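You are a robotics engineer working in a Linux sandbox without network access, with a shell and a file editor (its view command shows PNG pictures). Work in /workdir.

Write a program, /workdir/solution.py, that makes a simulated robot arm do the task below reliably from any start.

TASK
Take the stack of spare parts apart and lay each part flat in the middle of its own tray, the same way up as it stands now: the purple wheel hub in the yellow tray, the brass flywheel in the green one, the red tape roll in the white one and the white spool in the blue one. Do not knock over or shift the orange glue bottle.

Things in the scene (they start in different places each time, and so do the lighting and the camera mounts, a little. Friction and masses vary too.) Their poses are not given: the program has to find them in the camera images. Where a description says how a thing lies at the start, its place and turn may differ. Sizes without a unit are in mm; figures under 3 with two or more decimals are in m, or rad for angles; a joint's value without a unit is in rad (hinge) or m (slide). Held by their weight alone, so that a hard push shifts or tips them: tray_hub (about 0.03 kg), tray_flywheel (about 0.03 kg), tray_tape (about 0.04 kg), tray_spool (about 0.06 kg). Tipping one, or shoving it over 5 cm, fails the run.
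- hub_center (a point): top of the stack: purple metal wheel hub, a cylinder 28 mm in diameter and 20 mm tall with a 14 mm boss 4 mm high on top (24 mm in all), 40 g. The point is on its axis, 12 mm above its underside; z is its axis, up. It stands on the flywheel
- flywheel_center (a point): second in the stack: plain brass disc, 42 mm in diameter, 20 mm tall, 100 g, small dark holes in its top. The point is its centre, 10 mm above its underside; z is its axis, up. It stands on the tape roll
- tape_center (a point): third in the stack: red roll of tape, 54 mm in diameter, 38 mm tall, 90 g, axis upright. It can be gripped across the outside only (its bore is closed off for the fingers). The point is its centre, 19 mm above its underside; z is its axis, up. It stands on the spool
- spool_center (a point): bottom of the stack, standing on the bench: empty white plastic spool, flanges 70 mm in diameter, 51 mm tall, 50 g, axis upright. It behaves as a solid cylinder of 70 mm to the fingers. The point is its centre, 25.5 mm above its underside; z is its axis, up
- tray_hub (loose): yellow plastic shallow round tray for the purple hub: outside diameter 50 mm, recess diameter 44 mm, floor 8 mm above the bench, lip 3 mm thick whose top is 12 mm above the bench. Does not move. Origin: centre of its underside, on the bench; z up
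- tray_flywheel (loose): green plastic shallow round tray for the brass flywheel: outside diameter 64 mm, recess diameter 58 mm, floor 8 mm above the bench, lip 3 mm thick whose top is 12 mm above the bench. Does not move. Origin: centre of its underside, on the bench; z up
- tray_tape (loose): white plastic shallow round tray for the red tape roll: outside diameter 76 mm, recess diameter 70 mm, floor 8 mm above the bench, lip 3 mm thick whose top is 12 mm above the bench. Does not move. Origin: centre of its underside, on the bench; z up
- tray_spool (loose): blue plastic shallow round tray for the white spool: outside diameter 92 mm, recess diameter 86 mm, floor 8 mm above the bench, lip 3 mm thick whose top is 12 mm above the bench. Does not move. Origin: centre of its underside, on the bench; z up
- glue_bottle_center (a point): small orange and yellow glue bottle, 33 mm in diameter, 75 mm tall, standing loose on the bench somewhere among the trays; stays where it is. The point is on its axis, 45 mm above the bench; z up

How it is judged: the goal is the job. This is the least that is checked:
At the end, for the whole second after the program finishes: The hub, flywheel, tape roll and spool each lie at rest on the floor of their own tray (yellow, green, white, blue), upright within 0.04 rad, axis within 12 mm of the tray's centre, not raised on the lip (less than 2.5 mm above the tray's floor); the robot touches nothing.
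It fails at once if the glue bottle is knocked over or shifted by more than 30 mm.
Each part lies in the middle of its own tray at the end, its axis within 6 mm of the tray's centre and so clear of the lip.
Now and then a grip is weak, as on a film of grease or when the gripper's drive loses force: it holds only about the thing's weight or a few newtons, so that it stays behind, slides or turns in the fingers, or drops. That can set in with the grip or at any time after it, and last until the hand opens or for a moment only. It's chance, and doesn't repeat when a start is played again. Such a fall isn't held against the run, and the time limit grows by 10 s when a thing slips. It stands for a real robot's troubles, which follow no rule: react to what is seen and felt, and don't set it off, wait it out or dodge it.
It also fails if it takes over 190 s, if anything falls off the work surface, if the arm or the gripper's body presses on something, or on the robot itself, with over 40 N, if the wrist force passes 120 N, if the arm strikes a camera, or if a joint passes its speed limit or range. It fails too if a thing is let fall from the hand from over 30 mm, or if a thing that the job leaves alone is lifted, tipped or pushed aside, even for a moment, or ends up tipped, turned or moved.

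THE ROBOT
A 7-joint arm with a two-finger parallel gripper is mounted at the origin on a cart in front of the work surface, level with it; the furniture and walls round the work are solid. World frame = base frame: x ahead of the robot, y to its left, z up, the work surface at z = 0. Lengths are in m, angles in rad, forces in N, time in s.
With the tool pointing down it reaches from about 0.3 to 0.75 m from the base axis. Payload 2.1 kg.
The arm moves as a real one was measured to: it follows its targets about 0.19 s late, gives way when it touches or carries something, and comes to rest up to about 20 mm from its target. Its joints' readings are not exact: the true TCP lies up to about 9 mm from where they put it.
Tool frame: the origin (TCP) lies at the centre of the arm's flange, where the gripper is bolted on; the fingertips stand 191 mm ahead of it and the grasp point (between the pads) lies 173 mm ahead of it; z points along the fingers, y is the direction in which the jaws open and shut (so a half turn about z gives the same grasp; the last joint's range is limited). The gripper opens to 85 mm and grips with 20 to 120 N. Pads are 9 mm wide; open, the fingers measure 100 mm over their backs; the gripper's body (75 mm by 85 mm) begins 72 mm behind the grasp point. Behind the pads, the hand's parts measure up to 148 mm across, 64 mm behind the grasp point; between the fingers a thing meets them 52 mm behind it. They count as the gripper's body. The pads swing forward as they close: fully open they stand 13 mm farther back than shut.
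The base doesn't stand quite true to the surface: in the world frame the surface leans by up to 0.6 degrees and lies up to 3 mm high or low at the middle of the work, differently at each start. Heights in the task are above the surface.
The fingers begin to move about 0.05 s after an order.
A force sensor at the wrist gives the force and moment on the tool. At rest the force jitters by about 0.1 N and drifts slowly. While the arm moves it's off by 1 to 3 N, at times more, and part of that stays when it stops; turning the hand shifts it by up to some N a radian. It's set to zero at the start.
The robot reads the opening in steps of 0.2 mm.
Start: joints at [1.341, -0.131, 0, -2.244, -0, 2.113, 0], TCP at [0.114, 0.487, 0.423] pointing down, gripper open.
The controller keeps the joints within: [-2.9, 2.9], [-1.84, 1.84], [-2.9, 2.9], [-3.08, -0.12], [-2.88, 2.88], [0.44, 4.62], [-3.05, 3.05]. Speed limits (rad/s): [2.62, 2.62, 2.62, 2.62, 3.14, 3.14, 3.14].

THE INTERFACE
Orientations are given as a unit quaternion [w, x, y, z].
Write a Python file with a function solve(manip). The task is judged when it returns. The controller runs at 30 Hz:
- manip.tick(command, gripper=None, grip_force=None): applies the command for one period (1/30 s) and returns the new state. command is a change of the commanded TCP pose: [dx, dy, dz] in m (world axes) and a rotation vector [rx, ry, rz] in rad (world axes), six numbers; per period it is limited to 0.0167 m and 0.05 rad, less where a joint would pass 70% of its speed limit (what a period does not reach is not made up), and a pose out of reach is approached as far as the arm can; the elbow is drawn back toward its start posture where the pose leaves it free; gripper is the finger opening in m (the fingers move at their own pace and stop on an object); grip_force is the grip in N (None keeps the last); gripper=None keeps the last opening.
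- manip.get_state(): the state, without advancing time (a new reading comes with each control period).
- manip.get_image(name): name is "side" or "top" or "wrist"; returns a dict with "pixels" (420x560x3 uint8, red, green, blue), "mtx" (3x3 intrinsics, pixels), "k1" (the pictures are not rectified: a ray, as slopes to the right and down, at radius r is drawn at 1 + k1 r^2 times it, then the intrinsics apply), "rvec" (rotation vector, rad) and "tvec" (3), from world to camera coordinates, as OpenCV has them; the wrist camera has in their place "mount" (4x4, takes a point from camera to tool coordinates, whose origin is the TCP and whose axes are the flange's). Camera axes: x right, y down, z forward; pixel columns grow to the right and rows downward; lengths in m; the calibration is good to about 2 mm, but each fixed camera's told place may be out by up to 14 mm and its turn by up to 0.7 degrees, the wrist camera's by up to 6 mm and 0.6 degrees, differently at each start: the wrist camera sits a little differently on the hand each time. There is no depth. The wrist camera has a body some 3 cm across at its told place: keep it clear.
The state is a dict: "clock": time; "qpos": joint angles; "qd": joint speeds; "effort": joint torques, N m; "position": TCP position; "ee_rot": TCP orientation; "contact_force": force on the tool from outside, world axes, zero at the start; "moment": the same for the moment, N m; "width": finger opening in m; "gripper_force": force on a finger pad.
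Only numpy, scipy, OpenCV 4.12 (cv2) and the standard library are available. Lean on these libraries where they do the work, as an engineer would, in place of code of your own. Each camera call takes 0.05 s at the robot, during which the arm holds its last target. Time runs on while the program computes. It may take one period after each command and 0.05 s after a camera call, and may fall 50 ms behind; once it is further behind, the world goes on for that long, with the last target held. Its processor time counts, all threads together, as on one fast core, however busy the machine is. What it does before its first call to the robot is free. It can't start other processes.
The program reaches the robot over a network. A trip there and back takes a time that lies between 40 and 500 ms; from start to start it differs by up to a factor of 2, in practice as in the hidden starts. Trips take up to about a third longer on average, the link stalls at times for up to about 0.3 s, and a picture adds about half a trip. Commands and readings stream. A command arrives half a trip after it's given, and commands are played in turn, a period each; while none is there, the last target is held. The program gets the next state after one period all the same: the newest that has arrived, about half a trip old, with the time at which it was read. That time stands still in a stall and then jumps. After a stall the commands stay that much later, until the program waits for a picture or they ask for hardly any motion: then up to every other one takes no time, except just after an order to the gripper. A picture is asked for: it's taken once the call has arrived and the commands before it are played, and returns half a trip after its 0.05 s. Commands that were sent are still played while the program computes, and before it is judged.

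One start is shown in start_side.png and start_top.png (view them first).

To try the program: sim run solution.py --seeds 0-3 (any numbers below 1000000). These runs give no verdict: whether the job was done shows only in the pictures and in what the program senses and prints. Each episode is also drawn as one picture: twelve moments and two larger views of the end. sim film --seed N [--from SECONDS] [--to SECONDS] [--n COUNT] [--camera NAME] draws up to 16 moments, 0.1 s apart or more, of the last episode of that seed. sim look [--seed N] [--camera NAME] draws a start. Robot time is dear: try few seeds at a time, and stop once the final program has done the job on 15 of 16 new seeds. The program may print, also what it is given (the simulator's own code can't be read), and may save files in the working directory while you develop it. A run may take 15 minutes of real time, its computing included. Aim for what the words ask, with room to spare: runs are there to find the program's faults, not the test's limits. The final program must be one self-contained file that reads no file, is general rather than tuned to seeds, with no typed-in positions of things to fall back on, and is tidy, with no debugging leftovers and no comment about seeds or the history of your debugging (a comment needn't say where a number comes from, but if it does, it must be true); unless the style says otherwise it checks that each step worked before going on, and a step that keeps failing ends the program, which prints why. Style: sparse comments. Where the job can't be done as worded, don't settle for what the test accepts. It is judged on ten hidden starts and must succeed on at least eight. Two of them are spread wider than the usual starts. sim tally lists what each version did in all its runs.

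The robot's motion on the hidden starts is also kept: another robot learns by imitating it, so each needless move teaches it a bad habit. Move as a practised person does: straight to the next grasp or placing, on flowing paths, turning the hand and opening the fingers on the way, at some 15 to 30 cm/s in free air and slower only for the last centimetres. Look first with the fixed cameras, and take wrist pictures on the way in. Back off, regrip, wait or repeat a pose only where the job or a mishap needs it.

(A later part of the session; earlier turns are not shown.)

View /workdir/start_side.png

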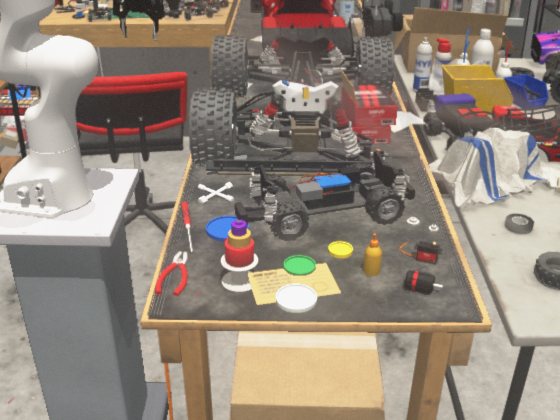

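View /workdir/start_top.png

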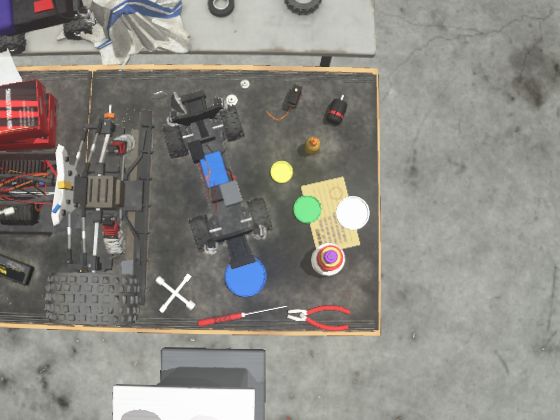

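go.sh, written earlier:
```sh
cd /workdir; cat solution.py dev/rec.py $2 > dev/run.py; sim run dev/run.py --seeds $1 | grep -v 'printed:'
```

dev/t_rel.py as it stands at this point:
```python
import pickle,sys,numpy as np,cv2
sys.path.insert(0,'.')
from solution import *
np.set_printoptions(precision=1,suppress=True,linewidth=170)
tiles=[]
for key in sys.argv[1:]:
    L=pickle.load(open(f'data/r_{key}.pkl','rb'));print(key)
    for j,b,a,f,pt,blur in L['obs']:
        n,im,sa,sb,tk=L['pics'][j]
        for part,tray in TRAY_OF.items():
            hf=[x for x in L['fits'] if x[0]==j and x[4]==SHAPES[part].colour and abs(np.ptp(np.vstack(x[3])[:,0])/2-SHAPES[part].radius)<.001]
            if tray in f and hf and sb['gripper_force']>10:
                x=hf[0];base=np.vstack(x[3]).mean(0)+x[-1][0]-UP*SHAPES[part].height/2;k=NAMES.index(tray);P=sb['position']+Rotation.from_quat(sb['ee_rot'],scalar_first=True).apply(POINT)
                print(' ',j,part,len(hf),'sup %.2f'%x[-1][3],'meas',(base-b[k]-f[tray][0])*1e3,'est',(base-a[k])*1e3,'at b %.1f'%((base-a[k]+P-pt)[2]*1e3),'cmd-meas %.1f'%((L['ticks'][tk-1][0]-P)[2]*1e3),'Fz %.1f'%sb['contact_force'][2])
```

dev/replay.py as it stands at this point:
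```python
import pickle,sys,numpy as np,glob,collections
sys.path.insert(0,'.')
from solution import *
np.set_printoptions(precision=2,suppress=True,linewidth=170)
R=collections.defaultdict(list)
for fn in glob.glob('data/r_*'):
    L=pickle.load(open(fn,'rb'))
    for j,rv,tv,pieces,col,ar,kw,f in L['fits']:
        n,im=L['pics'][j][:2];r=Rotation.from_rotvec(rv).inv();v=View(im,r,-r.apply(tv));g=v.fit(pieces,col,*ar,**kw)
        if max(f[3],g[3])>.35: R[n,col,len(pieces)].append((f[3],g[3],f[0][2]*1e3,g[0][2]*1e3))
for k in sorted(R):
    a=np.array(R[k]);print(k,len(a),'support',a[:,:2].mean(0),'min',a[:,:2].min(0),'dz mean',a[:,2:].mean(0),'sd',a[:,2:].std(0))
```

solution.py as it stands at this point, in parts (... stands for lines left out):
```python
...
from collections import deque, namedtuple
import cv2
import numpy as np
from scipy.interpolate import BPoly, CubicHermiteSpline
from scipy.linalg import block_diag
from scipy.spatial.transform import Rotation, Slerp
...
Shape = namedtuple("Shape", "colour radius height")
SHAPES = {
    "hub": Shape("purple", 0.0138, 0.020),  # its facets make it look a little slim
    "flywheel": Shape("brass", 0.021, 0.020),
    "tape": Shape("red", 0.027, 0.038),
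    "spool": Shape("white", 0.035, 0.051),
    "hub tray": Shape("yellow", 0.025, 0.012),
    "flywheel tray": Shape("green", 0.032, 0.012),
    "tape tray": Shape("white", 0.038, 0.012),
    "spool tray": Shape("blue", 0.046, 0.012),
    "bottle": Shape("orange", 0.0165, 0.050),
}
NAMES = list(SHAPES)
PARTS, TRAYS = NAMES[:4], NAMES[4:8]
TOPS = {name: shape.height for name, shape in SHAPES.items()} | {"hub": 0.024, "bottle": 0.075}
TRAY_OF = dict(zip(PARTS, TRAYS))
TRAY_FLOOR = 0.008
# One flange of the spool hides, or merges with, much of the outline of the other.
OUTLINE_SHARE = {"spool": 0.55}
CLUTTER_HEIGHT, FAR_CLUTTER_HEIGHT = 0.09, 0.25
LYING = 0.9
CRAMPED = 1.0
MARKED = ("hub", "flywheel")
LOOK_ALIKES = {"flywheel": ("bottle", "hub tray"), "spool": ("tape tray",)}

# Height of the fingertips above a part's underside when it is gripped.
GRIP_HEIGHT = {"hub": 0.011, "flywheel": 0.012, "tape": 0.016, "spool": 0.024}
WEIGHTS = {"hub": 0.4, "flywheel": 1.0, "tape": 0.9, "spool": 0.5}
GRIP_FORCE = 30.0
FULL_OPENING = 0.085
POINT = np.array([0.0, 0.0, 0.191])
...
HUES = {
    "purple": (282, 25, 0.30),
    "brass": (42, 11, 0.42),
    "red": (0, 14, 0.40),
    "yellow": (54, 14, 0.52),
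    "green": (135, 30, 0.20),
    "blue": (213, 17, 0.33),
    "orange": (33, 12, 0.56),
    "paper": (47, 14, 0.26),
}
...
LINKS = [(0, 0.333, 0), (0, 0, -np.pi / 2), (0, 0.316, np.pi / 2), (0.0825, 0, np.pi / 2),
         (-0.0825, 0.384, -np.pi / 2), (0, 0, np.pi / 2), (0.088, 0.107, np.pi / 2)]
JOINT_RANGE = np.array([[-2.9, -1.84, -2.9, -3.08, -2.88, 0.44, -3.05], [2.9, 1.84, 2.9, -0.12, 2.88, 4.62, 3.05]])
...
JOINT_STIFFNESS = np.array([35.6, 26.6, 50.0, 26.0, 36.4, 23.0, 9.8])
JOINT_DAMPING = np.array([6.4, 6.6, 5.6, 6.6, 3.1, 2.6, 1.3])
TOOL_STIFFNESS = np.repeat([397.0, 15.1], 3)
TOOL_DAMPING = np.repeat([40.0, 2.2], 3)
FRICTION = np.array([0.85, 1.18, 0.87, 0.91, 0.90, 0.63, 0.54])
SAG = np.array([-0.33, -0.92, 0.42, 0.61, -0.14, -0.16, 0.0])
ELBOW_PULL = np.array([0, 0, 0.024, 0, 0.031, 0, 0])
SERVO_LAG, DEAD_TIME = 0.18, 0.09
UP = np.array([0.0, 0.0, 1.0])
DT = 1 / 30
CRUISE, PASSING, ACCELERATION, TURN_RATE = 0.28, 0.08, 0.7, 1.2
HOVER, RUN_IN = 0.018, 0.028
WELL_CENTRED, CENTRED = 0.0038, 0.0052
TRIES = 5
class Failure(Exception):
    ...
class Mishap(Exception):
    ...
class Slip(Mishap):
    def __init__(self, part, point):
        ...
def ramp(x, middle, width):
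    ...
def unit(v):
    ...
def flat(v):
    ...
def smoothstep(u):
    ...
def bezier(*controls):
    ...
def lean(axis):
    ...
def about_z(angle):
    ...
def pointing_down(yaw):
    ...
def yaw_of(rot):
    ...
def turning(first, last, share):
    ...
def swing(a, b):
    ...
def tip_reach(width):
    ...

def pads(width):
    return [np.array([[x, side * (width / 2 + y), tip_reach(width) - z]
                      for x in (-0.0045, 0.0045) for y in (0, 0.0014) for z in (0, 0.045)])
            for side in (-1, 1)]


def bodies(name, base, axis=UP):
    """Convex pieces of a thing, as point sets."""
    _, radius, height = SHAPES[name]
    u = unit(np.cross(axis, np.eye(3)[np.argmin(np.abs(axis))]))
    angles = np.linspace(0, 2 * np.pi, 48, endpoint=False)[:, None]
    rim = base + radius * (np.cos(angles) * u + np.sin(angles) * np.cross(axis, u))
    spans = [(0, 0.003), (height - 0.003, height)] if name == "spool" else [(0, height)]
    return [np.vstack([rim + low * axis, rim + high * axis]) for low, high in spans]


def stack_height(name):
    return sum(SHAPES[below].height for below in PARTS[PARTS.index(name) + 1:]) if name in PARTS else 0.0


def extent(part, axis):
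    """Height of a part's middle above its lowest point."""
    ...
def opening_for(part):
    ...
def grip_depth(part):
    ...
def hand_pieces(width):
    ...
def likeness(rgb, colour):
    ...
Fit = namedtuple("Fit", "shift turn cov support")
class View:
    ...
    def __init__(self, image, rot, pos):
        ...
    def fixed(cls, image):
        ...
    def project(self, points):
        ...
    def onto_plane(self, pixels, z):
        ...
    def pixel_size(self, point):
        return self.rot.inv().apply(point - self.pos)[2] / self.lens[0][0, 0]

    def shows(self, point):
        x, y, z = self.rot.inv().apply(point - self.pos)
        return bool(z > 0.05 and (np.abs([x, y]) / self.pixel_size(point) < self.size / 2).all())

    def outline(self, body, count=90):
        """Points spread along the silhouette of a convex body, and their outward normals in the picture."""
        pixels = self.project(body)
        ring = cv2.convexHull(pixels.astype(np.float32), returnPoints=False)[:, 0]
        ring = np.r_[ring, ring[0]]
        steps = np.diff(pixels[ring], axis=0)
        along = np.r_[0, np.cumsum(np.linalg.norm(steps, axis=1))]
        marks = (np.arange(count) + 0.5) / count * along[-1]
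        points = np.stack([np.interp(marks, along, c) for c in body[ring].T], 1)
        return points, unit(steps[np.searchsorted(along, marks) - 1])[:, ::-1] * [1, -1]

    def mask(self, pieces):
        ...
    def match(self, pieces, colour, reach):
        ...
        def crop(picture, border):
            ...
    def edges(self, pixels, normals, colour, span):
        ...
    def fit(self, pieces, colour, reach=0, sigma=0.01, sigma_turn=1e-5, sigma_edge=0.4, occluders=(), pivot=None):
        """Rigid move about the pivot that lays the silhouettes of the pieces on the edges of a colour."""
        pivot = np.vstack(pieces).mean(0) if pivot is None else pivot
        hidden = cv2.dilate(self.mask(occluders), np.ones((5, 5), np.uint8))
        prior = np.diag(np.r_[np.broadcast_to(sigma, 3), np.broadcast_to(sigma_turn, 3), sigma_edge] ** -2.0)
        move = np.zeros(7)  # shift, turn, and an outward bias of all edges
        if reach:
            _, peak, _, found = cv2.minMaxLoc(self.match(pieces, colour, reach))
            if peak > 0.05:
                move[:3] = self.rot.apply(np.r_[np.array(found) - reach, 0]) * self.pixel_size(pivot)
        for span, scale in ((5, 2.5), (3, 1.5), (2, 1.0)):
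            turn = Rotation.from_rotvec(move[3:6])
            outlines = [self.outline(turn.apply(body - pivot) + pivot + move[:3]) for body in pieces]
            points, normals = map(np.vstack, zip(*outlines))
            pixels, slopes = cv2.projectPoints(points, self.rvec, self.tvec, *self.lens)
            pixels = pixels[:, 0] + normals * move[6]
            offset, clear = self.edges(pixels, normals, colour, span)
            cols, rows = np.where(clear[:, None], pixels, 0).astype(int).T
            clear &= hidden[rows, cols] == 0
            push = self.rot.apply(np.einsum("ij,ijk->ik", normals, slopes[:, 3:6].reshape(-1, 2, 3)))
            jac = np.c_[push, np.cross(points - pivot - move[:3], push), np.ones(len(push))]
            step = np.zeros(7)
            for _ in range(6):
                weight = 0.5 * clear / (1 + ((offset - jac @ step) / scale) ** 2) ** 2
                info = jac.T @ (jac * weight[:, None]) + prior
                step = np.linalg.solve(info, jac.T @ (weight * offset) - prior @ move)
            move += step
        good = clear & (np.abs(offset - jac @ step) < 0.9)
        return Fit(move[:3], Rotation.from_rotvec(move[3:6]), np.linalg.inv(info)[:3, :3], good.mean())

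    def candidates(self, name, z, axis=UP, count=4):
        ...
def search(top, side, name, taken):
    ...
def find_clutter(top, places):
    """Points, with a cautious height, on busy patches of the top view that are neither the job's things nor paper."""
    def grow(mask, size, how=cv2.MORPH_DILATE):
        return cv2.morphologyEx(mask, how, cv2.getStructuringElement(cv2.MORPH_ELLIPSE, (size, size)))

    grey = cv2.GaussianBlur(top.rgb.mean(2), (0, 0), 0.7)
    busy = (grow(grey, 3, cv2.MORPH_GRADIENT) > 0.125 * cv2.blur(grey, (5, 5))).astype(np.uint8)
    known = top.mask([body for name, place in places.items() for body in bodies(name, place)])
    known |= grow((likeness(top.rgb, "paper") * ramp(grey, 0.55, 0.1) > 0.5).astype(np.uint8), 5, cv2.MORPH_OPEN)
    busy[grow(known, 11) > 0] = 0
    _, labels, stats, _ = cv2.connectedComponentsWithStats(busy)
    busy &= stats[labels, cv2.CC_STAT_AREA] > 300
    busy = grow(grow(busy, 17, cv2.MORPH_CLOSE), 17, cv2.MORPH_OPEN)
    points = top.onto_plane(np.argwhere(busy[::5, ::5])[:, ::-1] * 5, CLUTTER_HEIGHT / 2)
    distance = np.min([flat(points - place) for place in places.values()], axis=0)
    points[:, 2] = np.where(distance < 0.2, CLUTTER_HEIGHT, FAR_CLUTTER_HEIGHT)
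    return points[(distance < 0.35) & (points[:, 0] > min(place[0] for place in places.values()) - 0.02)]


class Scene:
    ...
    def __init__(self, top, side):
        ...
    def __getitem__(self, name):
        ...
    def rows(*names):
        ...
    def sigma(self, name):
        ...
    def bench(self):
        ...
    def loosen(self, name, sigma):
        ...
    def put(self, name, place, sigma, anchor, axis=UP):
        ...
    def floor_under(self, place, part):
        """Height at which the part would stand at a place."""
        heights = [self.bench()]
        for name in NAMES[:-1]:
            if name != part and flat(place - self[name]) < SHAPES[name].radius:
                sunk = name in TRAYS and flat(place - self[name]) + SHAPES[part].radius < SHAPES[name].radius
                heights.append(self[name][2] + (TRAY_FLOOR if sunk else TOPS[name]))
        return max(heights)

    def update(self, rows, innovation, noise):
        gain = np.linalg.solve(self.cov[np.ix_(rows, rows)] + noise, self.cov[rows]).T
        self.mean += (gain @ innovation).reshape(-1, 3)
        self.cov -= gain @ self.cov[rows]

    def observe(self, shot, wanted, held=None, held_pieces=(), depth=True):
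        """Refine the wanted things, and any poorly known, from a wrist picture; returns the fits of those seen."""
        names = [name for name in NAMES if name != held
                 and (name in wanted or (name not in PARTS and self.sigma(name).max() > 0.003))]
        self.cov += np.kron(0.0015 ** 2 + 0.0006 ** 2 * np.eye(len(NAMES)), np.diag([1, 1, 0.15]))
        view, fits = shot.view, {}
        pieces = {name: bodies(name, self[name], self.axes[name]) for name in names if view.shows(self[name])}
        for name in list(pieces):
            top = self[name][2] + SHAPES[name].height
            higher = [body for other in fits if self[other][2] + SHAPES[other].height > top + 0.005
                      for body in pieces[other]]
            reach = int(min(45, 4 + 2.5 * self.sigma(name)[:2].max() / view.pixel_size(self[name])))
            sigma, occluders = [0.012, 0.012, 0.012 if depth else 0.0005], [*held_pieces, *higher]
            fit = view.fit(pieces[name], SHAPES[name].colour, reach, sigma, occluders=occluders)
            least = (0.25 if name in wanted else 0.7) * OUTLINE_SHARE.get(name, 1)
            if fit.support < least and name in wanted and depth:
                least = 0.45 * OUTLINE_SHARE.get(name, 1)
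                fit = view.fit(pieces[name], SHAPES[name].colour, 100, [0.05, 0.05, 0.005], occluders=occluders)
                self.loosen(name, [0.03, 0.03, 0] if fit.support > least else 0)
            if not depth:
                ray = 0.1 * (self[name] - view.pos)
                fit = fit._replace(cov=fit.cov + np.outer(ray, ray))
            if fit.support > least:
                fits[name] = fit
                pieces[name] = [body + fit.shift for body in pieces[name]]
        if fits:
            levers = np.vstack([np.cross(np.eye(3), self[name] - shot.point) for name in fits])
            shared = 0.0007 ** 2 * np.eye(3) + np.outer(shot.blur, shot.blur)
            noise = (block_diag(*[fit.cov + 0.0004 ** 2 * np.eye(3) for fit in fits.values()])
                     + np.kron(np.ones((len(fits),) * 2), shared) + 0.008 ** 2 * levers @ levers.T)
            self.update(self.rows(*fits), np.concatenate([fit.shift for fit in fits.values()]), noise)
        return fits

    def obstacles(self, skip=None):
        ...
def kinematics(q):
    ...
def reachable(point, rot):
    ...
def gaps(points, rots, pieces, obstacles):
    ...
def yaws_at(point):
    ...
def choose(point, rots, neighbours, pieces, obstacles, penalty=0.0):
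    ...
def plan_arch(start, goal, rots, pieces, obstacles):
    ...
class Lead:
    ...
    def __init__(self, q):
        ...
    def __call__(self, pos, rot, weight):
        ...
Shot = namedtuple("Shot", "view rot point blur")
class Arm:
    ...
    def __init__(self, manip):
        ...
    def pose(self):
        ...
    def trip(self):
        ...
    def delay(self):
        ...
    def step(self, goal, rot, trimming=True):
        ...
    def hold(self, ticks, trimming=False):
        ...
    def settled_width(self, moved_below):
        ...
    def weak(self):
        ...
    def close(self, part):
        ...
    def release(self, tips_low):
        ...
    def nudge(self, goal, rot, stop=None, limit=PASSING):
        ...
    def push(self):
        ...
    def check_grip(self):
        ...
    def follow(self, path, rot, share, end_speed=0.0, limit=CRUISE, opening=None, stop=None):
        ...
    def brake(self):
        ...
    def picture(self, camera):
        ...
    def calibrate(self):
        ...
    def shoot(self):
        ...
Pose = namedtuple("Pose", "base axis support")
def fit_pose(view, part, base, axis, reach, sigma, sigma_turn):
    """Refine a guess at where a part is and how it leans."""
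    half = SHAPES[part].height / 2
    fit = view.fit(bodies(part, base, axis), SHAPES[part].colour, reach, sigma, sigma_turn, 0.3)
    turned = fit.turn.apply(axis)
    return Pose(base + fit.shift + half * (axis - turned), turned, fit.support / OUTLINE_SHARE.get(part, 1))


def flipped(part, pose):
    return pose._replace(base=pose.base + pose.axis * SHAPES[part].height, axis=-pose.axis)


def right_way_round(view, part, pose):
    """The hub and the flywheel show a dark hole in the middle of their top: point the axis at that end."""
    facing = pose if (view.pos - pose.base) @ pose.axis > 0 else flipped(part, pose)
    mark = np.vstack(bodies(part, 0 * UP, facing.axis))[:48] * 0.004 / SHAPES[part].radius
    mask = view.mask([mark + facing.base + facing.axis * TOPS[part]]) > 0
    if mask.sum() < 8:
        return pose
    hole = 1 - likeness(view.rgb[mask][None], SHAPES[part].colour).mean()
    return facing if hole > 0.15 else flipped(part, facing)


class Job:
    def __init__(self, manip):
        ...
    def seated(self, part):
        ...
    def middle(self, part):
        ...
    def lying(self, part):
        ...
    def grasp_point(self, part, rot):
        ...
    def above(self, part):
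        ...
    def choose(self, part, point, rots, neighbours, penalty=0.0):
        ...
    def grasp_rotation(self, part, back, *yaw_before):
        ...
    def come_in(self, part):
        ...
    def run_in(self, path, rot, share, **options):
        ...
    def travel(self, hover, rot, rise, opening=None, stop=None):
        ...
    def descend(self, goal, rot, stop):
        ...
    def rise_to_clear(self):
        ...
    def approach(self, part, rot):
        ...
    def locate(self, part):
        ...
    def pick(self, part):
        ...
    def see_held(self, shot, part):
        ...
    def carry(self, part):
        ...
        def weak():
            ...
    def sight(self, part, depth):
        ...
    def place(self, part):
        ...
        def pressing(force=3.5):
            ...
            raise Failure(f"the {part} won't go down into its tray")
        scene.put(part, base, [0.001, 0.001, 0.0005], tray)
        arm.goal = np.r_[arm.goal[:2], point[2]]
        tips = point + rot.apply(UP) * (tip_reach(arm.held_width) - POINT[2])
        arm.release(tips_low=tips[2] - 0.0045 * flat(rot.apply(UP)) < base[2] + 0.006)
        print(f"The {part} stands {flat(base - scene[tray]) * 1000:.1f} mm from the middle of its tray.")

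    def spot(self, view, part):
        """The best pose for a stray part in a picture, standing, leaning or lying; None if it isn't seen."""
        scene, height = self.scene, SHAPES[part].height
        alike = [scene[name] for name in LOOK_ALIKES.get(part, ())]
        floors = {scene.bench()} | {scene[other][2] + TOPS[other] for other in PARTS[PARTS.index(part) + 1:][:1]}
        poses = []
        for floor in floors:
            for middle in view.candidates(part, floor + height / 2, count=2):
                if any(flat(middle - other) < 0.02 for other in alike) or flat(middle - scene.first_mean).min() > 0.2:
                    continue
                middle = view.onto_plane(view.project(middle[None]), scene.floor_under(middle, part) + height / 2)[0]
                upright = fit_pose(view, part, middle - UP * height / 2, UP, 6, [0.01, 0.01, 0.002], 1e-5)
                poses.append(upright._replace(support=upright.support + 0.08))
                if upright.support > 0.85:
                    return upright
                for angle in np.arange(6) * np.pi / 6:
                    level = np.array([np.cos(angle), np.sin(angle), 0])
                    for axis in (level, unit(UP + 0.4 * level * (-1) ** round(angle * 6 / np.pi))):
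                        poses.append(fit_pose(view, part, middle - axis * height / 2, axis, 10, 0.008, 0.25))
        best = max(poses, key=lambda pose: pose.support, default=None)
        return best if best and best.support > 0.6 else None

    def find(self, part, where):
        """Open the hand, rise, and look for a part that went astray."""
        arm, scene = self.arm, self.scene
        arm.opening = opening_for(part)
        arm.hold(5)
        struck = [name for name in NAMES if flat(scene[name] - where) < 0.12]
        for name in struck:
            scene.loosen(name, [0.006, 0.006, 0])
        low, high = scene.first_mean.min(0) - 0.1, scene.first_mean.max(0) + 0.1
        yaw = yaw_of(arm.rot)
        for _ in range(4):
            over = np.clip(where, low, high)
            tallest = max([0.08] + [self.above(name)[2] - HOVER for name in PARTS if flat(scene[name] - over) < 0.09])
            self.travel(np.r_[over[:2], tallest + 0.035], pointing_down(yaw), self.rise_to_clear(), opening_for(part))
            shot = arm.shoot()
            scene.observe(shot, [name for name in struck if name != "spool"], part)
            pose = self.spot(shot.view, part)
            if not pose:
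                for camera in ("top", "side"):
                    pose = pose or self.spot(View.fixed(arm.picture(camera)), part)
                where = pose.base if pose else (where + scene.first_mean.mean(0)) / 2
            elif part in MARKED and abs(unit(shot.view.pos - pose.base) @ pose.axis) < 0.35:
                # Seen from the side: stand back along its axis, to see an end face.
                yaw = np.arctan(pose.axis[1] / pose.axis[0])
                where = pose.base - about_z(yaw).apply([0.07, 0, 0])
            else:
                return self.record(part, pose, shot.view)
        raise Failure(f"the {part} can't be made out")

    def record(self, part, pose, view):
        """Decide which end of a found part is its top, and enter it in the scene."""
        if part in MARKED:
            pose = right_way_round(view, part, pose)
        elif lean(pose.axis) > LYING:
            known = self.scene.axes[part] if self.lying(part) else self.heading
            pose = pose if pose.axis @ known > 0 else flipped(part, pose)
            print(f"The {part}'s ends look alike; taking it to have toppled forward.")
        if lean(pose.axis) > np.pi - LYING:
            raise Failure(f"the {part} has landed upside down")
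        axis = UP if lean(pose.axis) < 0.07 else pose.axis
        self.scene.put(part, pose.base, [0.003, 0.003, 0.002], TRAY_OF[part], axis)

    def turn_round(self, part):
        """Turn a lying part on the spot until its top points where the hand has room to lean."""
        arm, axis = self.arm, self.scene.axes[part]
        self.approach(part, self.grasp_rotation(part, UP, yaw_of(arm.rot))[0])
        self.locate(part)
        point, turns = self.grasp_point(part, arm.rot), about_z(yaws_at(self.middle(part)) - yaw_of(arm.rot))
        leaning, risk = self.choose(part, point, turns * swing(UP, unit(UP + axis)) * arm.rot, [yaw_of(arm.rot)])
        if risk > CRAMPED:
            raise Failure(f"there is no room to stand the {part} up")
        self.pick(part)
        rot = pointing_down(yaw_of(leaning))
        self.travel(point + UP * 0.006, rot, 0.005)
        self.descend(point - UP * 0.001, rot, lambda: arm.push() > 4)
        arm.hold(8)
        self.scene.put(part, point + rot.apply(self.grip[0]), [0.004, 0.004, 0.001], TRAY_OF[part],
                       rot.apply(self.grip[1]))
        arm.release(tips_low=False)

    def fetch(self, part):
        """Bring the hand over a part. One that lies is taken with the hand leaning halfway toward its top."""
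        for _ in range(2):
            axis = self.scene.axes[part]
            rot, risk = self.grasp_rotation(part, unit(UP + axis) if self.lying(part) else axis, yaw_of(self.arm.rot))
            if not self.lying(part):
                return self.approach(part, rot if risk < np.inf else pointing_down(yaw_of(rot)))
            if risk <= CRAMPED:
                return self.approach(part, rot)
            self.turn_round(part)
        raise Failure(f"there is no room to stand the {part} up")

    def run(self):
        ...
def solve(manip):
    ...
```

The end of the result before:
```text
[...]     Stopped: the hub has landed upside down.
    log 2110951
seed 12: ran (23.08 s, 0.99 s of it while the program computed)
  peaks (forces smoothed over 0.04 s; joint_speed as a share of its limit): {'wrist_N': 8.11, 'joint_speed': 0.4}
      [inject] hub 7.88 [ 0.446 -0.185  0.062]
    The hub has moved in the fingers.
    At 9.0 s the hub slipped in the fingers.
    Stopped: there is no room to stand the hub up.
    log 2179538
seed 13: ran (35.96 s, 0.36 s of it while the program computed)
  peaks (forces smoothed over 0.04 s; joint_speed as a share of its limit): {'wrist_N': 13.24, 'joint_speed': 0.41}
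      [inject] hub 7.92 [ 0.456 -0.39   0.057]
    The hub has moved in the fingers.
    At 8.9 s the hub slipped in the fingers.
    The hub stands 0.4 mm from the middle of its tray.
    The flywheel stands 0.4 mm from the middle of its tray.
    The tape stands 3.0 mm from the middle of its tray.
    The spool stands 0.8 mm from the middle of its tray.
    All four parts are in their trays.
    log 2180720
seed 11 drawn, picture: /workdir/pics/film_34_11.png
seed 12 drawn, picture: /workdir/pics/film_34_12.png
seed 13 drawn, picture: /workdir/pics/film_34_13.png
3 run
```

```bash
cd /workdir; cat > dev/pics.py <<'E'
import pickle,sys,numpy as np,cv2
T=[]
for a in sys.argv[1:]:
    key,r=a.split(':');L=pickle.load(open(f'data/r_{key}.pkl','rb'));lo,hi=map(int,r.split('-'))
    for i,p in list(enumerate(L['pics']))[lo:hi+1]:
        I=p[1]['pixels'][:,40:520,::-1].copy();cv2.putText(I,f"{key}:{i} t={p[3]['clock']:.1f}",(5,15),0,.5,(0,255,255));T.append(I)
while len(T)%4:T.append(T[0]*0)
cv2.imwrite('m2.png',np.vstack([np.hstack(T[i:i+4]) for i in range(0,len(T),4)]))
E
python3 dev/pics.py 2086444:5-12 2110951:5-12 2179538:5-14 2180720:5-7
```

View /workdir/m2.png

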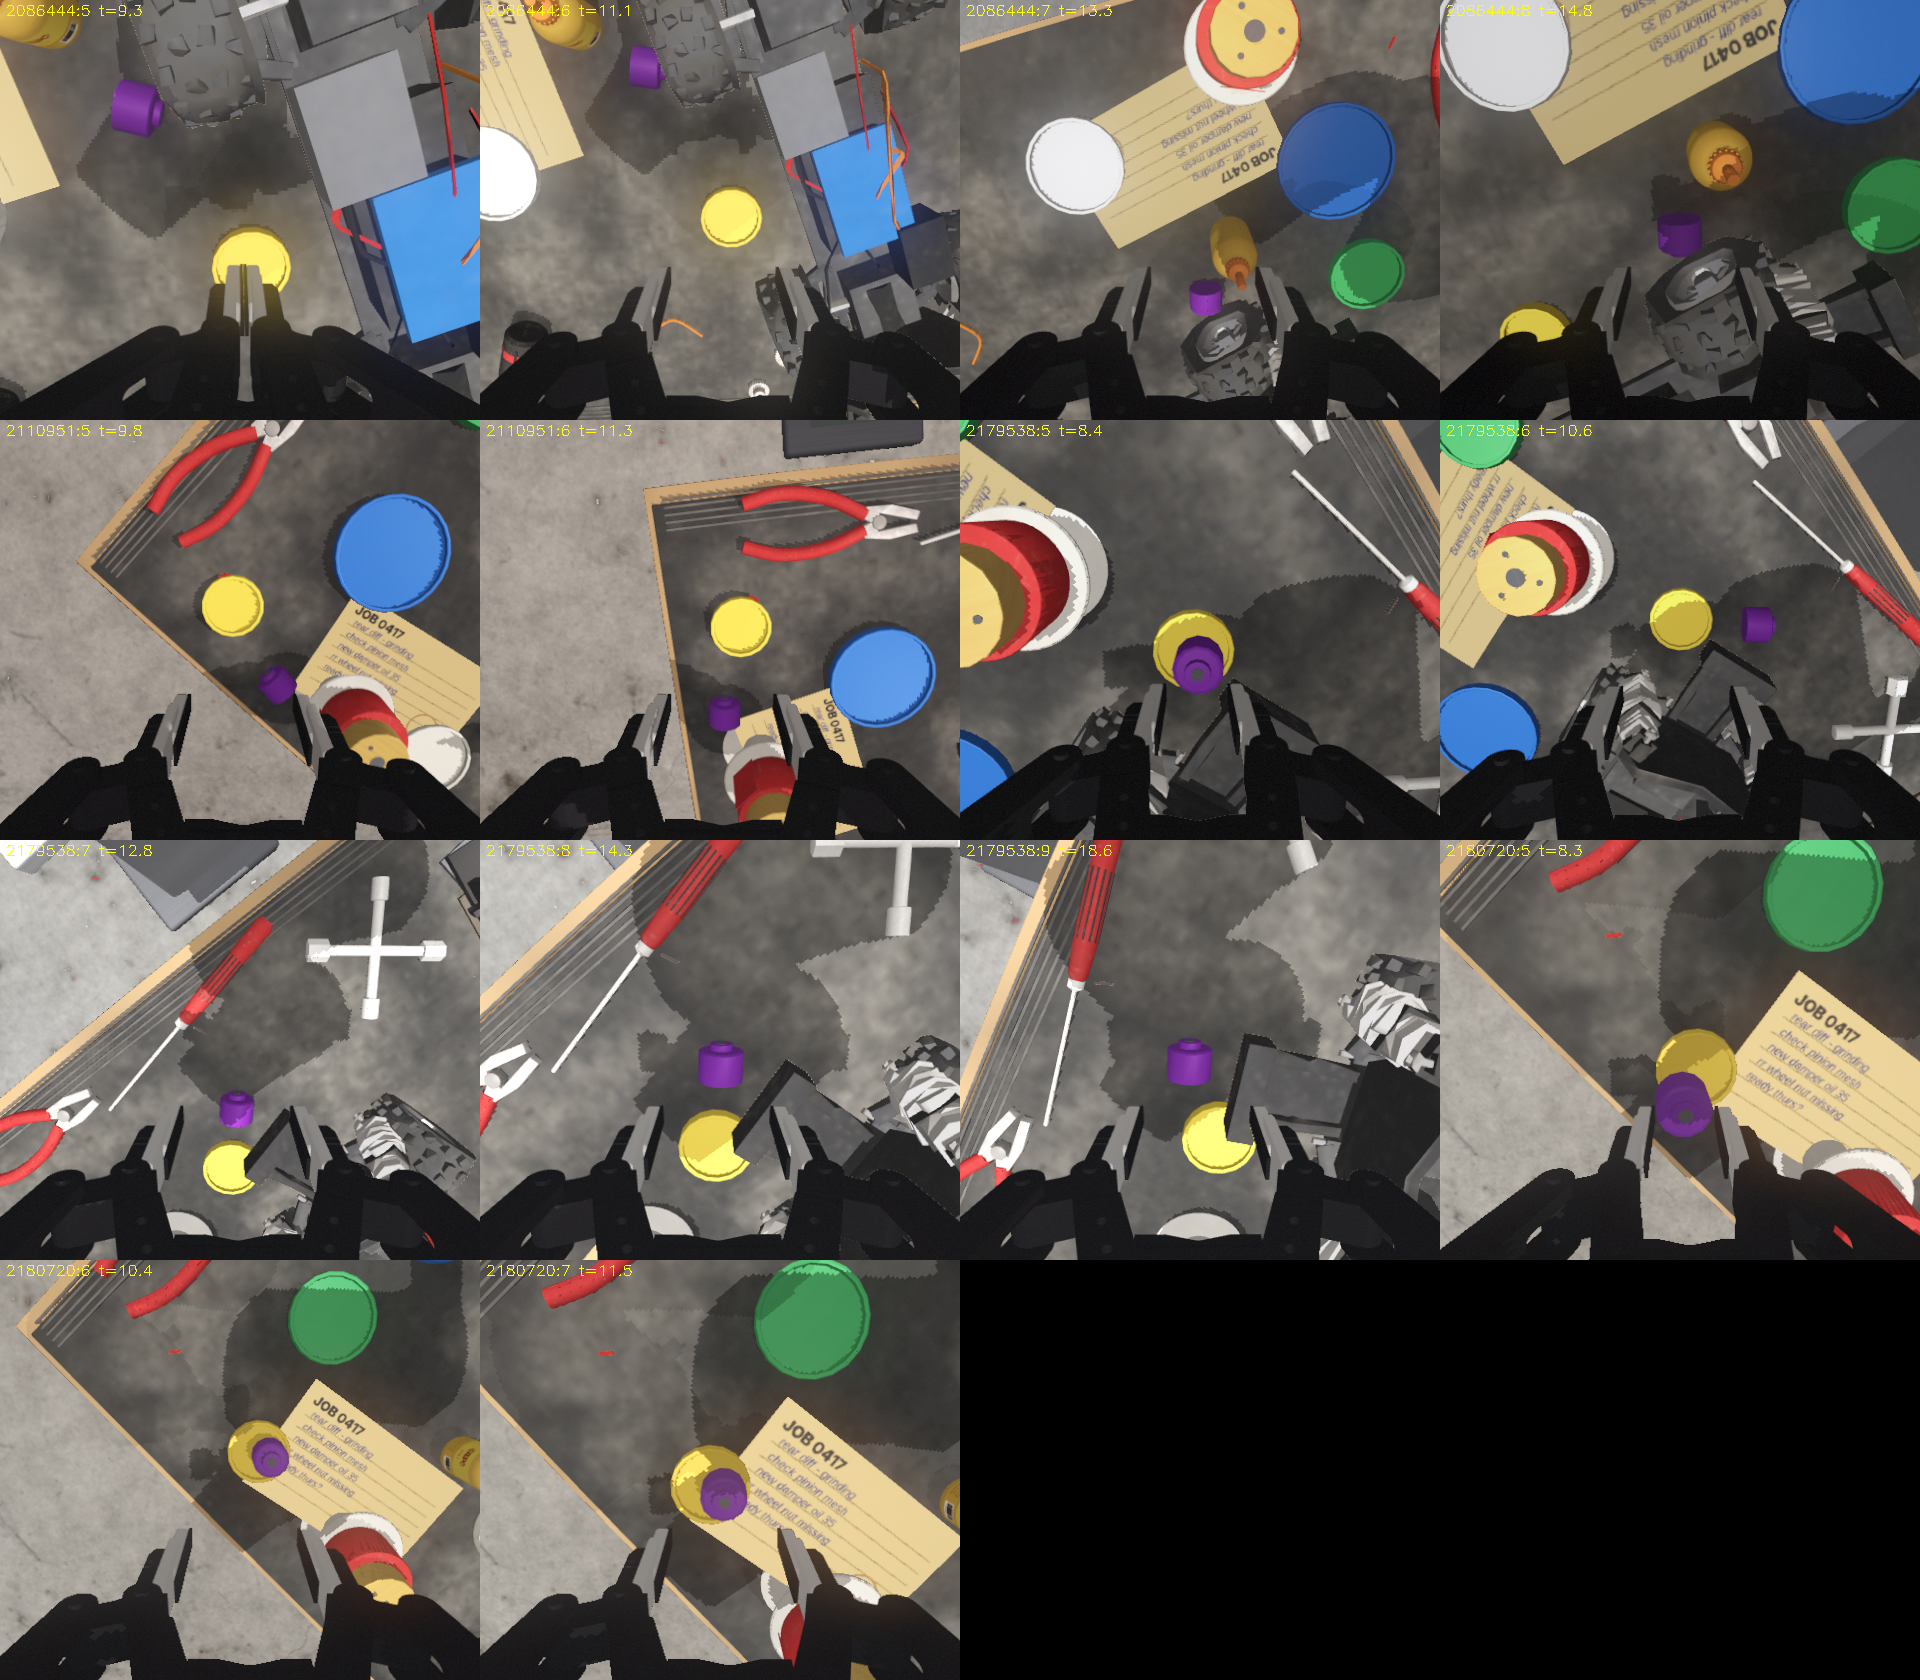

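```bash
cd /workdir; python3 - <<'E'
s=open('solution.py').read()
def rep(a,b,n=1):
    global s
    assert s.count(a)>=1,a
    s=s.replace(a,b)
def between(a,b,new):
    global s
    i=s.index(a);j=s.index(b,i);s=s[:i]+new+s[j:]
between("def bodies(","def stack_height",'''def ring(centre, axis, radius):
    u = unit(np.cross(axis, np.eye(3)[np.argmin(np.abs(axis))]))
    angles = np.linspace(0, 2 * np.pi, 48, endpoint=False)[:, None]
    return centre + radius * (np.cos(angles) * u + np.sin(angles) * np.cross(axis, u))


def bodies(name, base, axis=UP):
    """Convex pieces of a thing, as point sets."""
    _, radius, height = SHAPES[name]
    spans = {"hub": [(radius, 0, height), (0.007, height, TOPS["hub"])],
             "spool": [(radius, 0, 0.003), (radius, height - 0.003, height)]}.get(name, [(radius, 0, height)])
    return [np.vstack([ring(base + z * axis, axis, r) for z in ends]) for r, *ends in spans]


''')
between("# One flange of the spool","CLUTTER_HEIGHT,","")
rep(" * OUTLINE_SHARE.get(name, 1)","");rep(" / OUTLINE_SHARE.get(part, 1)","")
rep("least = (0.25 if name in wanted else 0.7)","least = 0.25 if name in wanted else 0.7")
rep("def outline(self, body, count=90):","def outline(self, body, count=90):")
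rep("ring = cv2.convexHull(pixels.astype(np.float32), returnPoints=False)[:, 0]\n        ring = np.r_[ring, ring[0]]","hull = cv2.convexHull(pixels.astype(np.float32), returnPoints=False)[:, 0]\n        hull = np.r_[hull, hull[0]]")
rep("pixels[ring]","pixels[hull]");rep("body[ring]","body[hull]")
rep('''            outlines = [self.outline(turn.apply(body - pivot) + pivot + move[:3]) for body in pieces]
            points, normals = map(np.vstack, zip(*outlines))
''','''            moved = [turn.apply(body - pivot) + pivot + move[:3] for body in pieces]
            points, normals = map(np.vstack, zip(*map(self.outline, moved, counts)))
''')
rep('''            cols, rows = np.where(clear[:, None], pixels, 0).astype(int).T
            clear &= hidden[rows, cols] == 0
''','''            cols, rows = np.rint(pixels + 2.5 * normals).clip(0, self.size - 1).astype(int).T
            outer = self.mask(moved)[rows, cols] == 0
            clear &= outer & (hidden[rows, cols] == 0)
''')
rep("        move = np.zeros(7)  #","        sizes = np.array([np.ptp(body, axis=0).max() for body in pieces])\n        counts = (90 * sizes / sizes.max()).astype(int)\n        move = np.zeros(7)  #")
rep("np.linalg.inv(info)[:3, :3], good.mean())","np.linalg.inv(info)[:3, :3],\n                   good.sum() / max(outer.sum(), counts.max()))")
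rep("def outline(self, body, count=90):","def outline(self, body, count=90):")
rep('''    fit = view.fit(bodies(part, base, axis), SHAPES[part].colour, reach, sigma, sigma_turn, 0.3)''','''    fit = view.fit(bodies(part, base, axis), SHAPES[part].colour, reach, sigma, sigma_turn, 0.3,
                   pivot=base + half * axis)''')
rep('''    mark = np.vstack(bodies(part, 0 * UP, facing.axis))[:48] * 0.004 / SHAPES[part].radius
    mask = view.mask([mark + facing.base + facing.axis * TOPS[part]]) > 0
''','''    mask = view.mask([ring(facing.base + facing.axis * TOPS[part], facing.axis, 0.004)]) > 0
''')
rep('''def right_way_round(''','''def end_on(view, pose):
    return abs(unit(view.pos - pose.base) @ pose.axis) > 0.35


def right_way_round(''')
rep("elif part in MARKED and abs(unit(shot.view.pos - pose.base) @ pose.axis) < 0.35:\n                # Seen from the side: stand back along its axis, to see an end face.",'elif part == "flywheel" and not end_on(shot.view, pose):\n                # Only its end faces tell which is the top: stand back along its axis.')
rep('''        if part in MARKED:
            pose = right_way_round(view, part, pose)
''','''        if part in MARKED:
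            pose = right_way_round(view, part, pose) if end_on(view, pose) else pose
''')
between("                middle = view.onto_plane(view.project(middle[None])","        best = max(poses",'''                poses += self.poses_at(view, part, view.project(middle[None]), scene.floor_under(middle, part))
''')
rep('''    def spot(self, view, part):''','''    def poses_at(self, view, part, pixel, floor):
        """Fits of a part at a pixel: standing, lying, and leaning if there is something to lean on."""
        def fitted(axis, sigma_z, sigma_turn):
            middle = view.onto_plane(pixel, floor + extent(part, axis))[0]
            return fit_pose(view, part, middle - axis * SHAPES[part].height / 2, axis, 10, [0.01, 0.01, sigma_z],
                            sigma_turn)

        poses = [fitted(UP, 0.002, 1e-5)]
        if poses[0].support > 0.85:
            return poses
        levels = ring(0 * UP, UP, 1.0)[::4]
        poses += [fitted(level, 0.002, [1e-5, 1e-5, 0.3]) for level in levels]
        others = self.scene.obstacles(part)[:len(NAMES) - 1]
        if (flat(others[:, :2] - poses[0].base[:2]) - others[:, 3]).min() < SHAPES[part].radius:
            leaning = [fitted(unit(UP + 0.4 * level), 0.006, 0.2) for level in levels[::2]]
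            poses += [pose._replace(support=pose.support - 0.08) for pose in leaning if lean(pose.axis) < LYING]
        return poses

    def spot(self, view, part):''')
between("    def turn_round(","    def fetch(",'''    def clear_spot(self, part, rot):
        """A bare place nearby, and a turn of the lying part there, that give the hand room to lean."""
        scene, middle = self.scene, self.middle(part)
        obstacles, (low, high) = scene.obstacles(part), np.percentile(scene.first_mean, [0, 100], axis=0)
        spots = np.mgrid[low[0]:high[0]:0.02, low[1]:high[1]:0.02].reshape(2, -1).T
        room = (flat(spots[:, None] - obstacles[:, :2]) - obstacles[:, 3]).min(1) - SHAPES[part].radius
        order = np.argsort(0.1 * flat(spots - middle[:2]) - room.clip(max=0.035))
        leaning = swing(UP, unit(0.8 * UP + scene.axes[part])) * rot
        for xy in spots[order[room[order] > 0.008][:12]]:
            point = np.r_[xy, scene.bench() + SHAPES[part].radius]
            best, risk = self.choose(part, point, about_z(yaws_at(point) - yaw_of(rot)) * leaning, [yaw_of(rot)])
            if risk < CRAMPED / 2:
                return point, pointing_down(yaw_of(best))
        raise Failure(f"there is no room to stand the {part} up")

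    def make_room(self, part):
        """Take a lying part from straight above and lay it down where it can be stood up."""
        arm = self.arm
        rot, _ = self.grasp_rotation(part, UP, yaw_of(arm.rot))
        middle, turned = self.clear_spot(part, rot)
        self.approach(part, rot)
        self.locate(part)
        self.pick(part)
        goal = middle - turned.apply(self.grip[0] + self.grip[1] * SHAPES[part].height / 2)
        self.travel(goal + UP * HOVER, turned, 0.01)
        self.descend(goal - UP * 0.002, turned, lambda: arm.push() > 4)
        arm.hold(10)
        self.scene.put(part, goal + turned.apply(self.grip[0]), [0.004, 0.004, 0.001], TRAY_OF[part],
                       turned.apply(self.grip[1]))
        arm.release(tips_low=False)

''')
rep("self.turn_round(part)","self.make_room(part)")
open('solution.py','w').write(s)
E
cat > dev/t_spot.py <<'E'
import pickle,sys,numpy as np,time,cv2
sys.path.insert(0,'.')
from solution import *
np.set_printoptions(precision=2,suppress=True,linewidth=170)
T=[]
for a in sys.argv[1:]:
    key,j,part=a.split(':');j=int(j);L=pickle.load(open(f'data/r_{key}.pkl','rb'));f=[x for x in L['fits'] if x[0]==j][0];r=Rotation.from_rotvec(f[1]).inv();v=View(L['pics'][j][1],r,-r.apply(f[2]))
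    job=Job.__new__(Job);job.scene=Scene(View.fixed(L['pics'][1][1]),View.fixed(L['pics'][2][1]));job.scene.mean=[o for o in L['obs'] if o[0]<=j][-1][2].copy();job.heading=UP
    t=time.time();q=job.spot(v,part);print(a,q,round(time.time()-t,2));job.record(part,q,v);ax=job.scene.axes[part];b0=job.scene[part]
    if job.lying(part):
        r,k=job.grasp_rotation(part,unit(UP+ax),0.);print('   risk',k)
        try: t=time.time();p,r=job.clear_spot(part,job.grasp_rotation(part,UP,0.)[0]);print('   spot',p,yaw_of(r),time.time()-t)
        except Failure as e: print(e)
    I=cv2.resize(L['pics'][j][1]['pixels'][...,::-1],None,fx=4,fy=4,interpolation=0);I=cv2.copyMakeBorder(I,0,300,0,300,0)
    a,b=((v.project(np.array([b0,b0+ax*TOPS[part]]))+.5)*4).astype(int);cv2.circle(I,tuple(a),3,(0,0,255),-1);cv2.circle(I,tuple(b),3,(0,255,0),-1)
    for body in bodies(part,b0,ax):
      for p in v.project(v.outline(body,50)[0]): cv2.circle(I,tuple(((p+.5)*4).astype(int)),1,(0,255,255),-1)
    a=a.clip(180);T.append((255*(I[a[1]-180:a[1]+180,a[0]-180:a[0]+180]/255)**.6).astype('u1'))
while len(T)%5:T.append(T[0]*0)
cv2.imwrite('m.png',np.vstack([np.hstack(T[i:i+5]) for i in range(0,len(T),5)]))
E
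python3 dev/t_spot.py 2086444:{6,7,8}:hub 2110951:{5,6}:hub 2179538:{6,7,8}:hub 2180720:6:hub 2273492:{6:hub,11:flywheel,18:tape,24:spool}; sed -i "s/n,im=L\['pics'\]\[j\]\[:2\];/n,im=L['pics'][j][:2]\n        if n!='wrist' or len(ar)>3 and col!='black' and np.max(ar[2])>.01: continue\n        /" dev/replay.py; python3 dev/replay.py
```

View /workdir/m.png

```text
2086444:6:hub Pose(base=array([ 0.55, -0.22,  0.01]), axis=array([ 0.2 ,  0.98, -0.  ]), support=np.float64(0.7052631578947368)) 0.46
   risk 2.5979391093232445
   spot [ 0.6  -0.24  0.01] -1.5724573007256895 0.22921061515808105
2086444:7:hub Pose(base=array([ 0.54, -0.21,  0.01]), axis=array([0.21, 0.98, 0.  ]), support=np.float64(0.9702970297029703)) 0.39
   risk 2.5699895224699425
   spot [ 0.6  -0.24  0.01] -1.5780936425057386 0.14741778373718262
2086444:8:hub Pose(base=array([ 0.55, -0.21,  0.01]), axis=array([0.2 , 0.98, 0.  ]), support=np.float64(0.8173076923076923)) 0.47
   risk 2.5790272905950347
   spot [ 0.6  -0.24  0.01] -1.5758331153524385 0.29169535636901855
2110951:5:hub Pose(base=array([ 0.47, -0.4 ,  0.02]), axis=array([-1.  ,  0.08, -0.  ]), support=np.float64(0.8785046728971962)) 0.37
   risk 2.502272438188426
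   spot [ 0.37 -0.32  0.02] 1.1727669836423262 0.04269146919250488
2110951:6:hub Pose(base=array([ 0.45, -0.4 ,  0.02]), axis=array([ 1.  , -0.08,  0.  ]), support=np.float64(0.9142857142857143)) 0.34
   risk 2.482352161203728
   spot [ 0.37 -0.32  0.02] 1.1722539354134345 0.06162667274475098
2179538:6:hub Pose(base=array([ 0.41, -0.15,  0.02]), axis=array([-0.77,  0.63,  0.  ]), support=np.float64(0.9787234042553191)) 0.36
   risk inf
   spot [ 0.56 -0.3   0.02] -2.308771540695597 0.023798227310180664
2179538:7:hub Pose(base=array([ 0.41, -0.15,  0.02]), axis=array([-0.77,  0.63,  0.  ]), support=np.float64(0.8285714285714286)) 0.38
   risk inf
   spot [ 0.56 -0.3   0.02] -2.4102277477666294 0.0279695987701416
2179538:8:hub Pose(base=array([ 0.41, -0.15,  0.02]), axis=array([-0.78,  0.63, -0.  ]), support=np.float64(0.851063829787234)) 0.38
   risk inf
   spot [ 0.56 -0.3   0.02] -2.4078830647191865 0.03540158271789551
2180720:6:hub Pose(base=array([ 0.47, -0.37,  0.  ]), axis=array([0., 0., 1.]), support=np.float64(1.0)) 0.07
2273492:6:hub Pose(base=array([ 0.61, -0.34,  0.02]), axis=array([-0.19, -0.03,  0.98]), support=np.float64(0.92)) 0.49
2273492:11:flywheel Pose(base=array([ 0.56, -0.32,  0.  ]), axis=array([-0., -0.,  1.]), support=np.float64(0.9777777777777777)) 0.38
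2273492:18:tape Pose(base=array([ 0.57, -0.24,  0.  ]), axis=array([-0.,  0.,  1.]), support=np.float64(0.9)) 0.21
2273492:24:spool Pose(base=array([ 0.51, -0.38,  0.  ]), axis=array([0., 0., 1.]), support=np.float64(0.6851851851851852)) 0.2
('wrist', 'black', 2) 14 support [0.91 0.91] min [0.88 0.88] dz mean [-1.32 -1.32] sd [2.56 2.56]
('wrist', 'blue', 1) 72 support [0.65 0.65] min [0.37 0.37] dz mean [0.71 0.7 ] sd [2.46 2.46]
('wrist', 'brass', 1) 74 support [0.79 0.81] min [0.4 0.4] dz mean [-0.38 -0.35] sd [1.87 1.87]
('wrist', 'green', 1) 55 support [0.71 0.74] min [0.42 0.46] dz mean [-0.79 -0.82] sd [3.44 3.42]
('wrist', 'orange', 1) 34 support [0.75 0.75] min [0.37 0.37] dz mean [-0.53 -0.53] sd [4.15 4.15]
('wrist', 'purple', 1) 80 support [0.85 0.85] min [0.41 0.41] dz mean [-0.34 -0.34] sd [2.12 2.12]
('wrist', 'red', 1) 84 support [0.73 0.75] min [0.43 0.43] dz mean [1.79 1.75] sd [2.36 2.19]
('wrist', 'white', 1) 71 support [0.58 0.6 ] min [0.34 0.36] dz mean [-0.53 -0.75] sd [6.02 5.4 ]
('wrist', 'white', 2) 39 support [0.51 0.78] min [0.37 0.55] dz mean [-0.01  0.12] sd [1.   1.06]
('wrist', 'yellow', 1) 70 support [0.68 0.74] min [0.22 0.41] dz mean [-0.83 -1.55] sd [5.3  3.33]
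```

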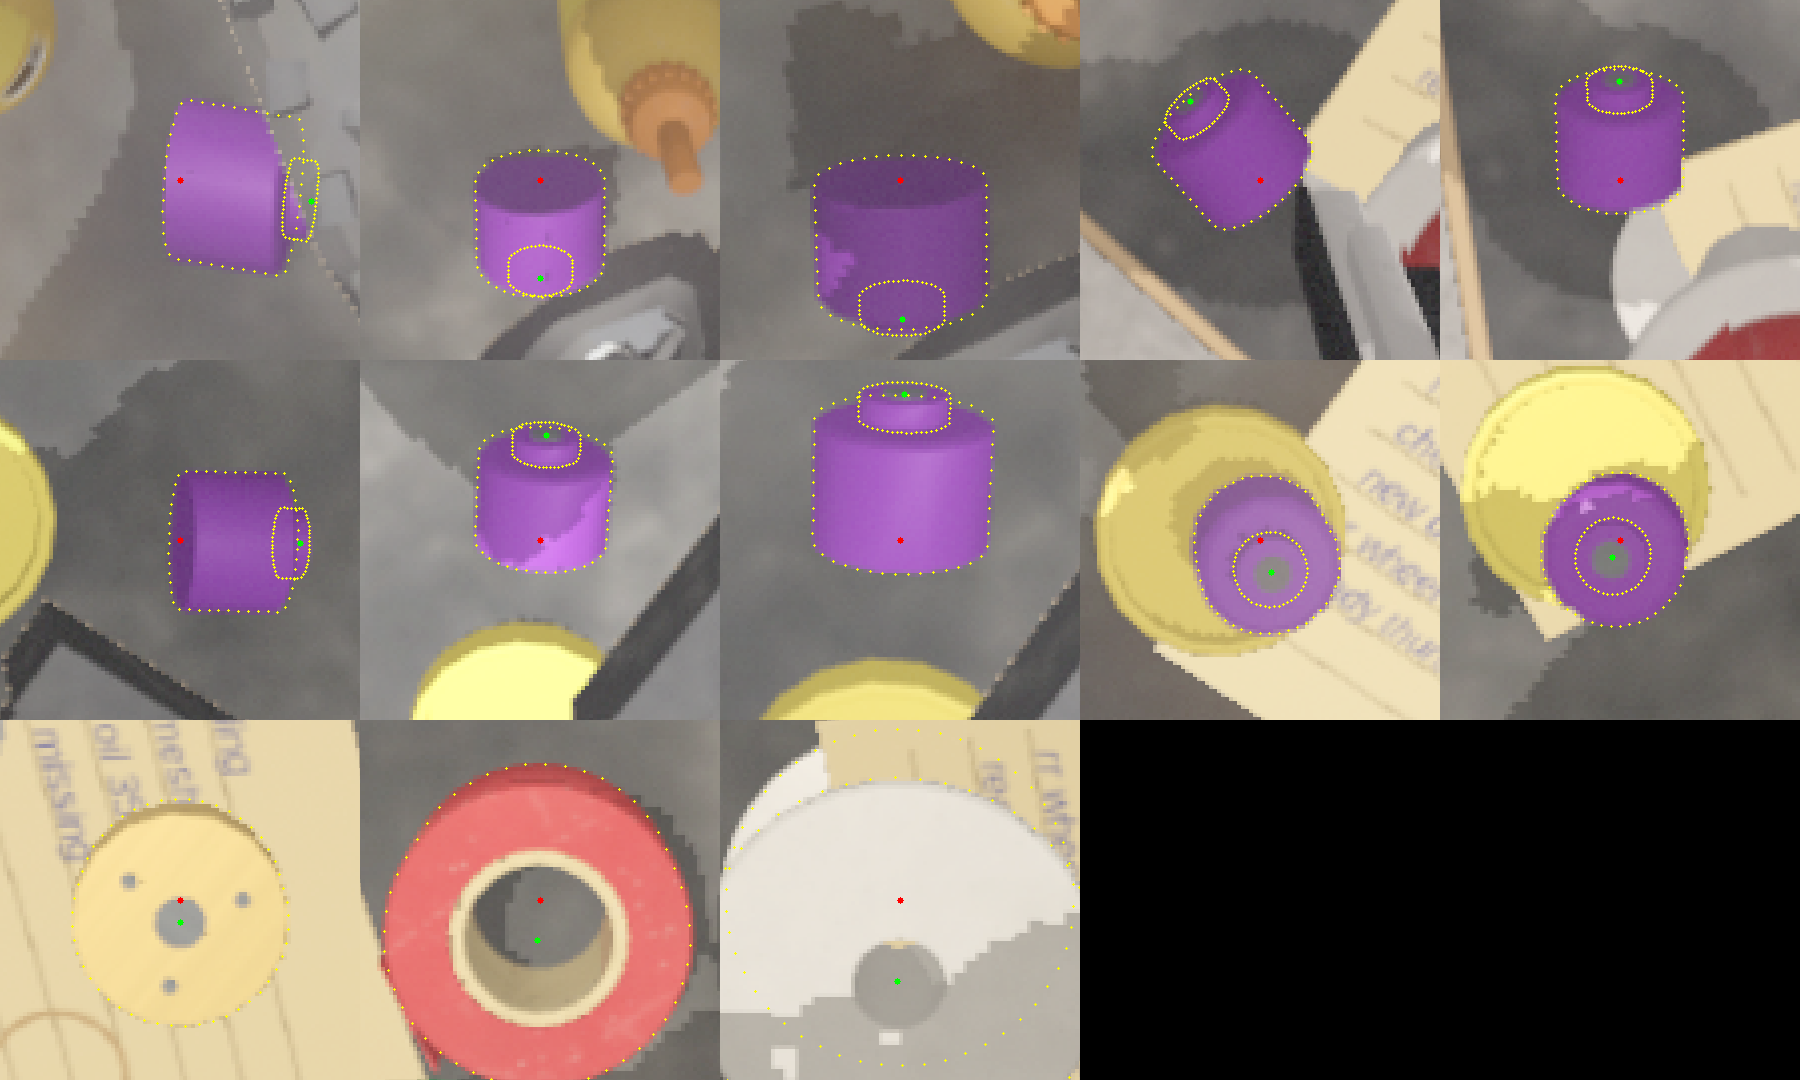

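```bash
cd /workdir; python3 - <<'E'
s=open('solution.py').read()
def rep(a,b,n=1):
    global s
    assert s.count(a)>=1,a
    s=s.replace(a,b)
def between(a,b,new):
    global s
    i=s.index(a);j=s.index(b,i);s=s[:i]+new+s[j:]
between("        heights = [self.bench()]","    def update(",'''        heights = [self.bench()]
        for name in [*PARTS, *TRAYS]:
            beyond_rim = flat(place - self[name]) - SHAPES[name].radius
            if name in TRAYS and beyond_rim < SHAPES[part].radius / 2:
                heights.append(self[name][2] + TRAY_FLOOR)
            elif name != part and beyond_rim < 0:
                heights.append(self[name][2] + TOPS[name])
        return max(heights)

''')
rep("best.support > 0.6 else","best.support > 0.55 else")
open('solution.py','w').write(s)
E
bash dev/go.sh 9 dev/d1.py;  bash dev/go.sh 11-12 dev/d1.py
```

```text
seed 9: ran (26.08 s, 0.53 s of it while the program computed)
  peaks (forces smoothed over 0.04 s; joint_speed as a share of its limit): {'wrist_N': 35.67, 'joint_speed': 0.46}
      [inject] hub 8.52 [ 0.633 -0.177  0.083]
    At 9.6 s the hub slipped in the fingers.
    At 15.1 s the fingers closed to 0 mm on the hub.
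    At 17.8 s the fingers met something on the way to the hub.
    At 20.4 s the fingers met something on the way to the hub.
    At 23.1 s the fingers met something on the way to the hub.
    Stopped: the hub is still not in its tray after 5 tries.
    log 2086444
seed 9 drawn, picture: /workdir/pics/film_35_9.png
1 run
seed 11: ran (34.83 s, 0.38 s of it while the program computed)
  peaks (forces smoothed over 0.04 s; joint_speed as a share of its limit): {'wrist_N': 12.14, 'joint_speed': 0.34}
      [inject] hub 7.28 [ 0.465 -0.377  0.126]
    At 8.1 s the hub slipped in the fingers.
    The hub stands 2.4 mm from the middle of its tray.
    The flywheel stands 0.7 mm from the middle of its tray.
    The tape stands 2.2 mm from the middle of its tray.
    The spool stands 2.2 mm from the middle of its tray.
    All four parts are in their trays.
    log 2110951
seed 12: ran (42.21 s, 0.52 s of it while the program computed)
  peaks (forces smoothed over 0.04 s; joint_speed as a share of its limit): {'wrist_N': 20.72, 'joint_speed': 0.47}
      [inject] hub 8.47 [ 0.447 -0.184  0.035]
    At 9.6 s the hub slipped in the fingers.
    The hub stands 1.7 mm from the middle of its tray.
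    At 19.9 s the grip on the flywheel went weak.
    The flywheel stands 2.2 mm from the middle of its tray.
    The tape stands 3.1 mm from the middle of its tray.
    The spool stands 3.6 mm from the middle of its tray.
    All four parts are in their trays.
    log 2179538
seed 11 drawn, picture: /workdir/pics/film_37_11.png
seed 12 drawn, picture: /workdir/pics/film_37_12.png
2 run
```

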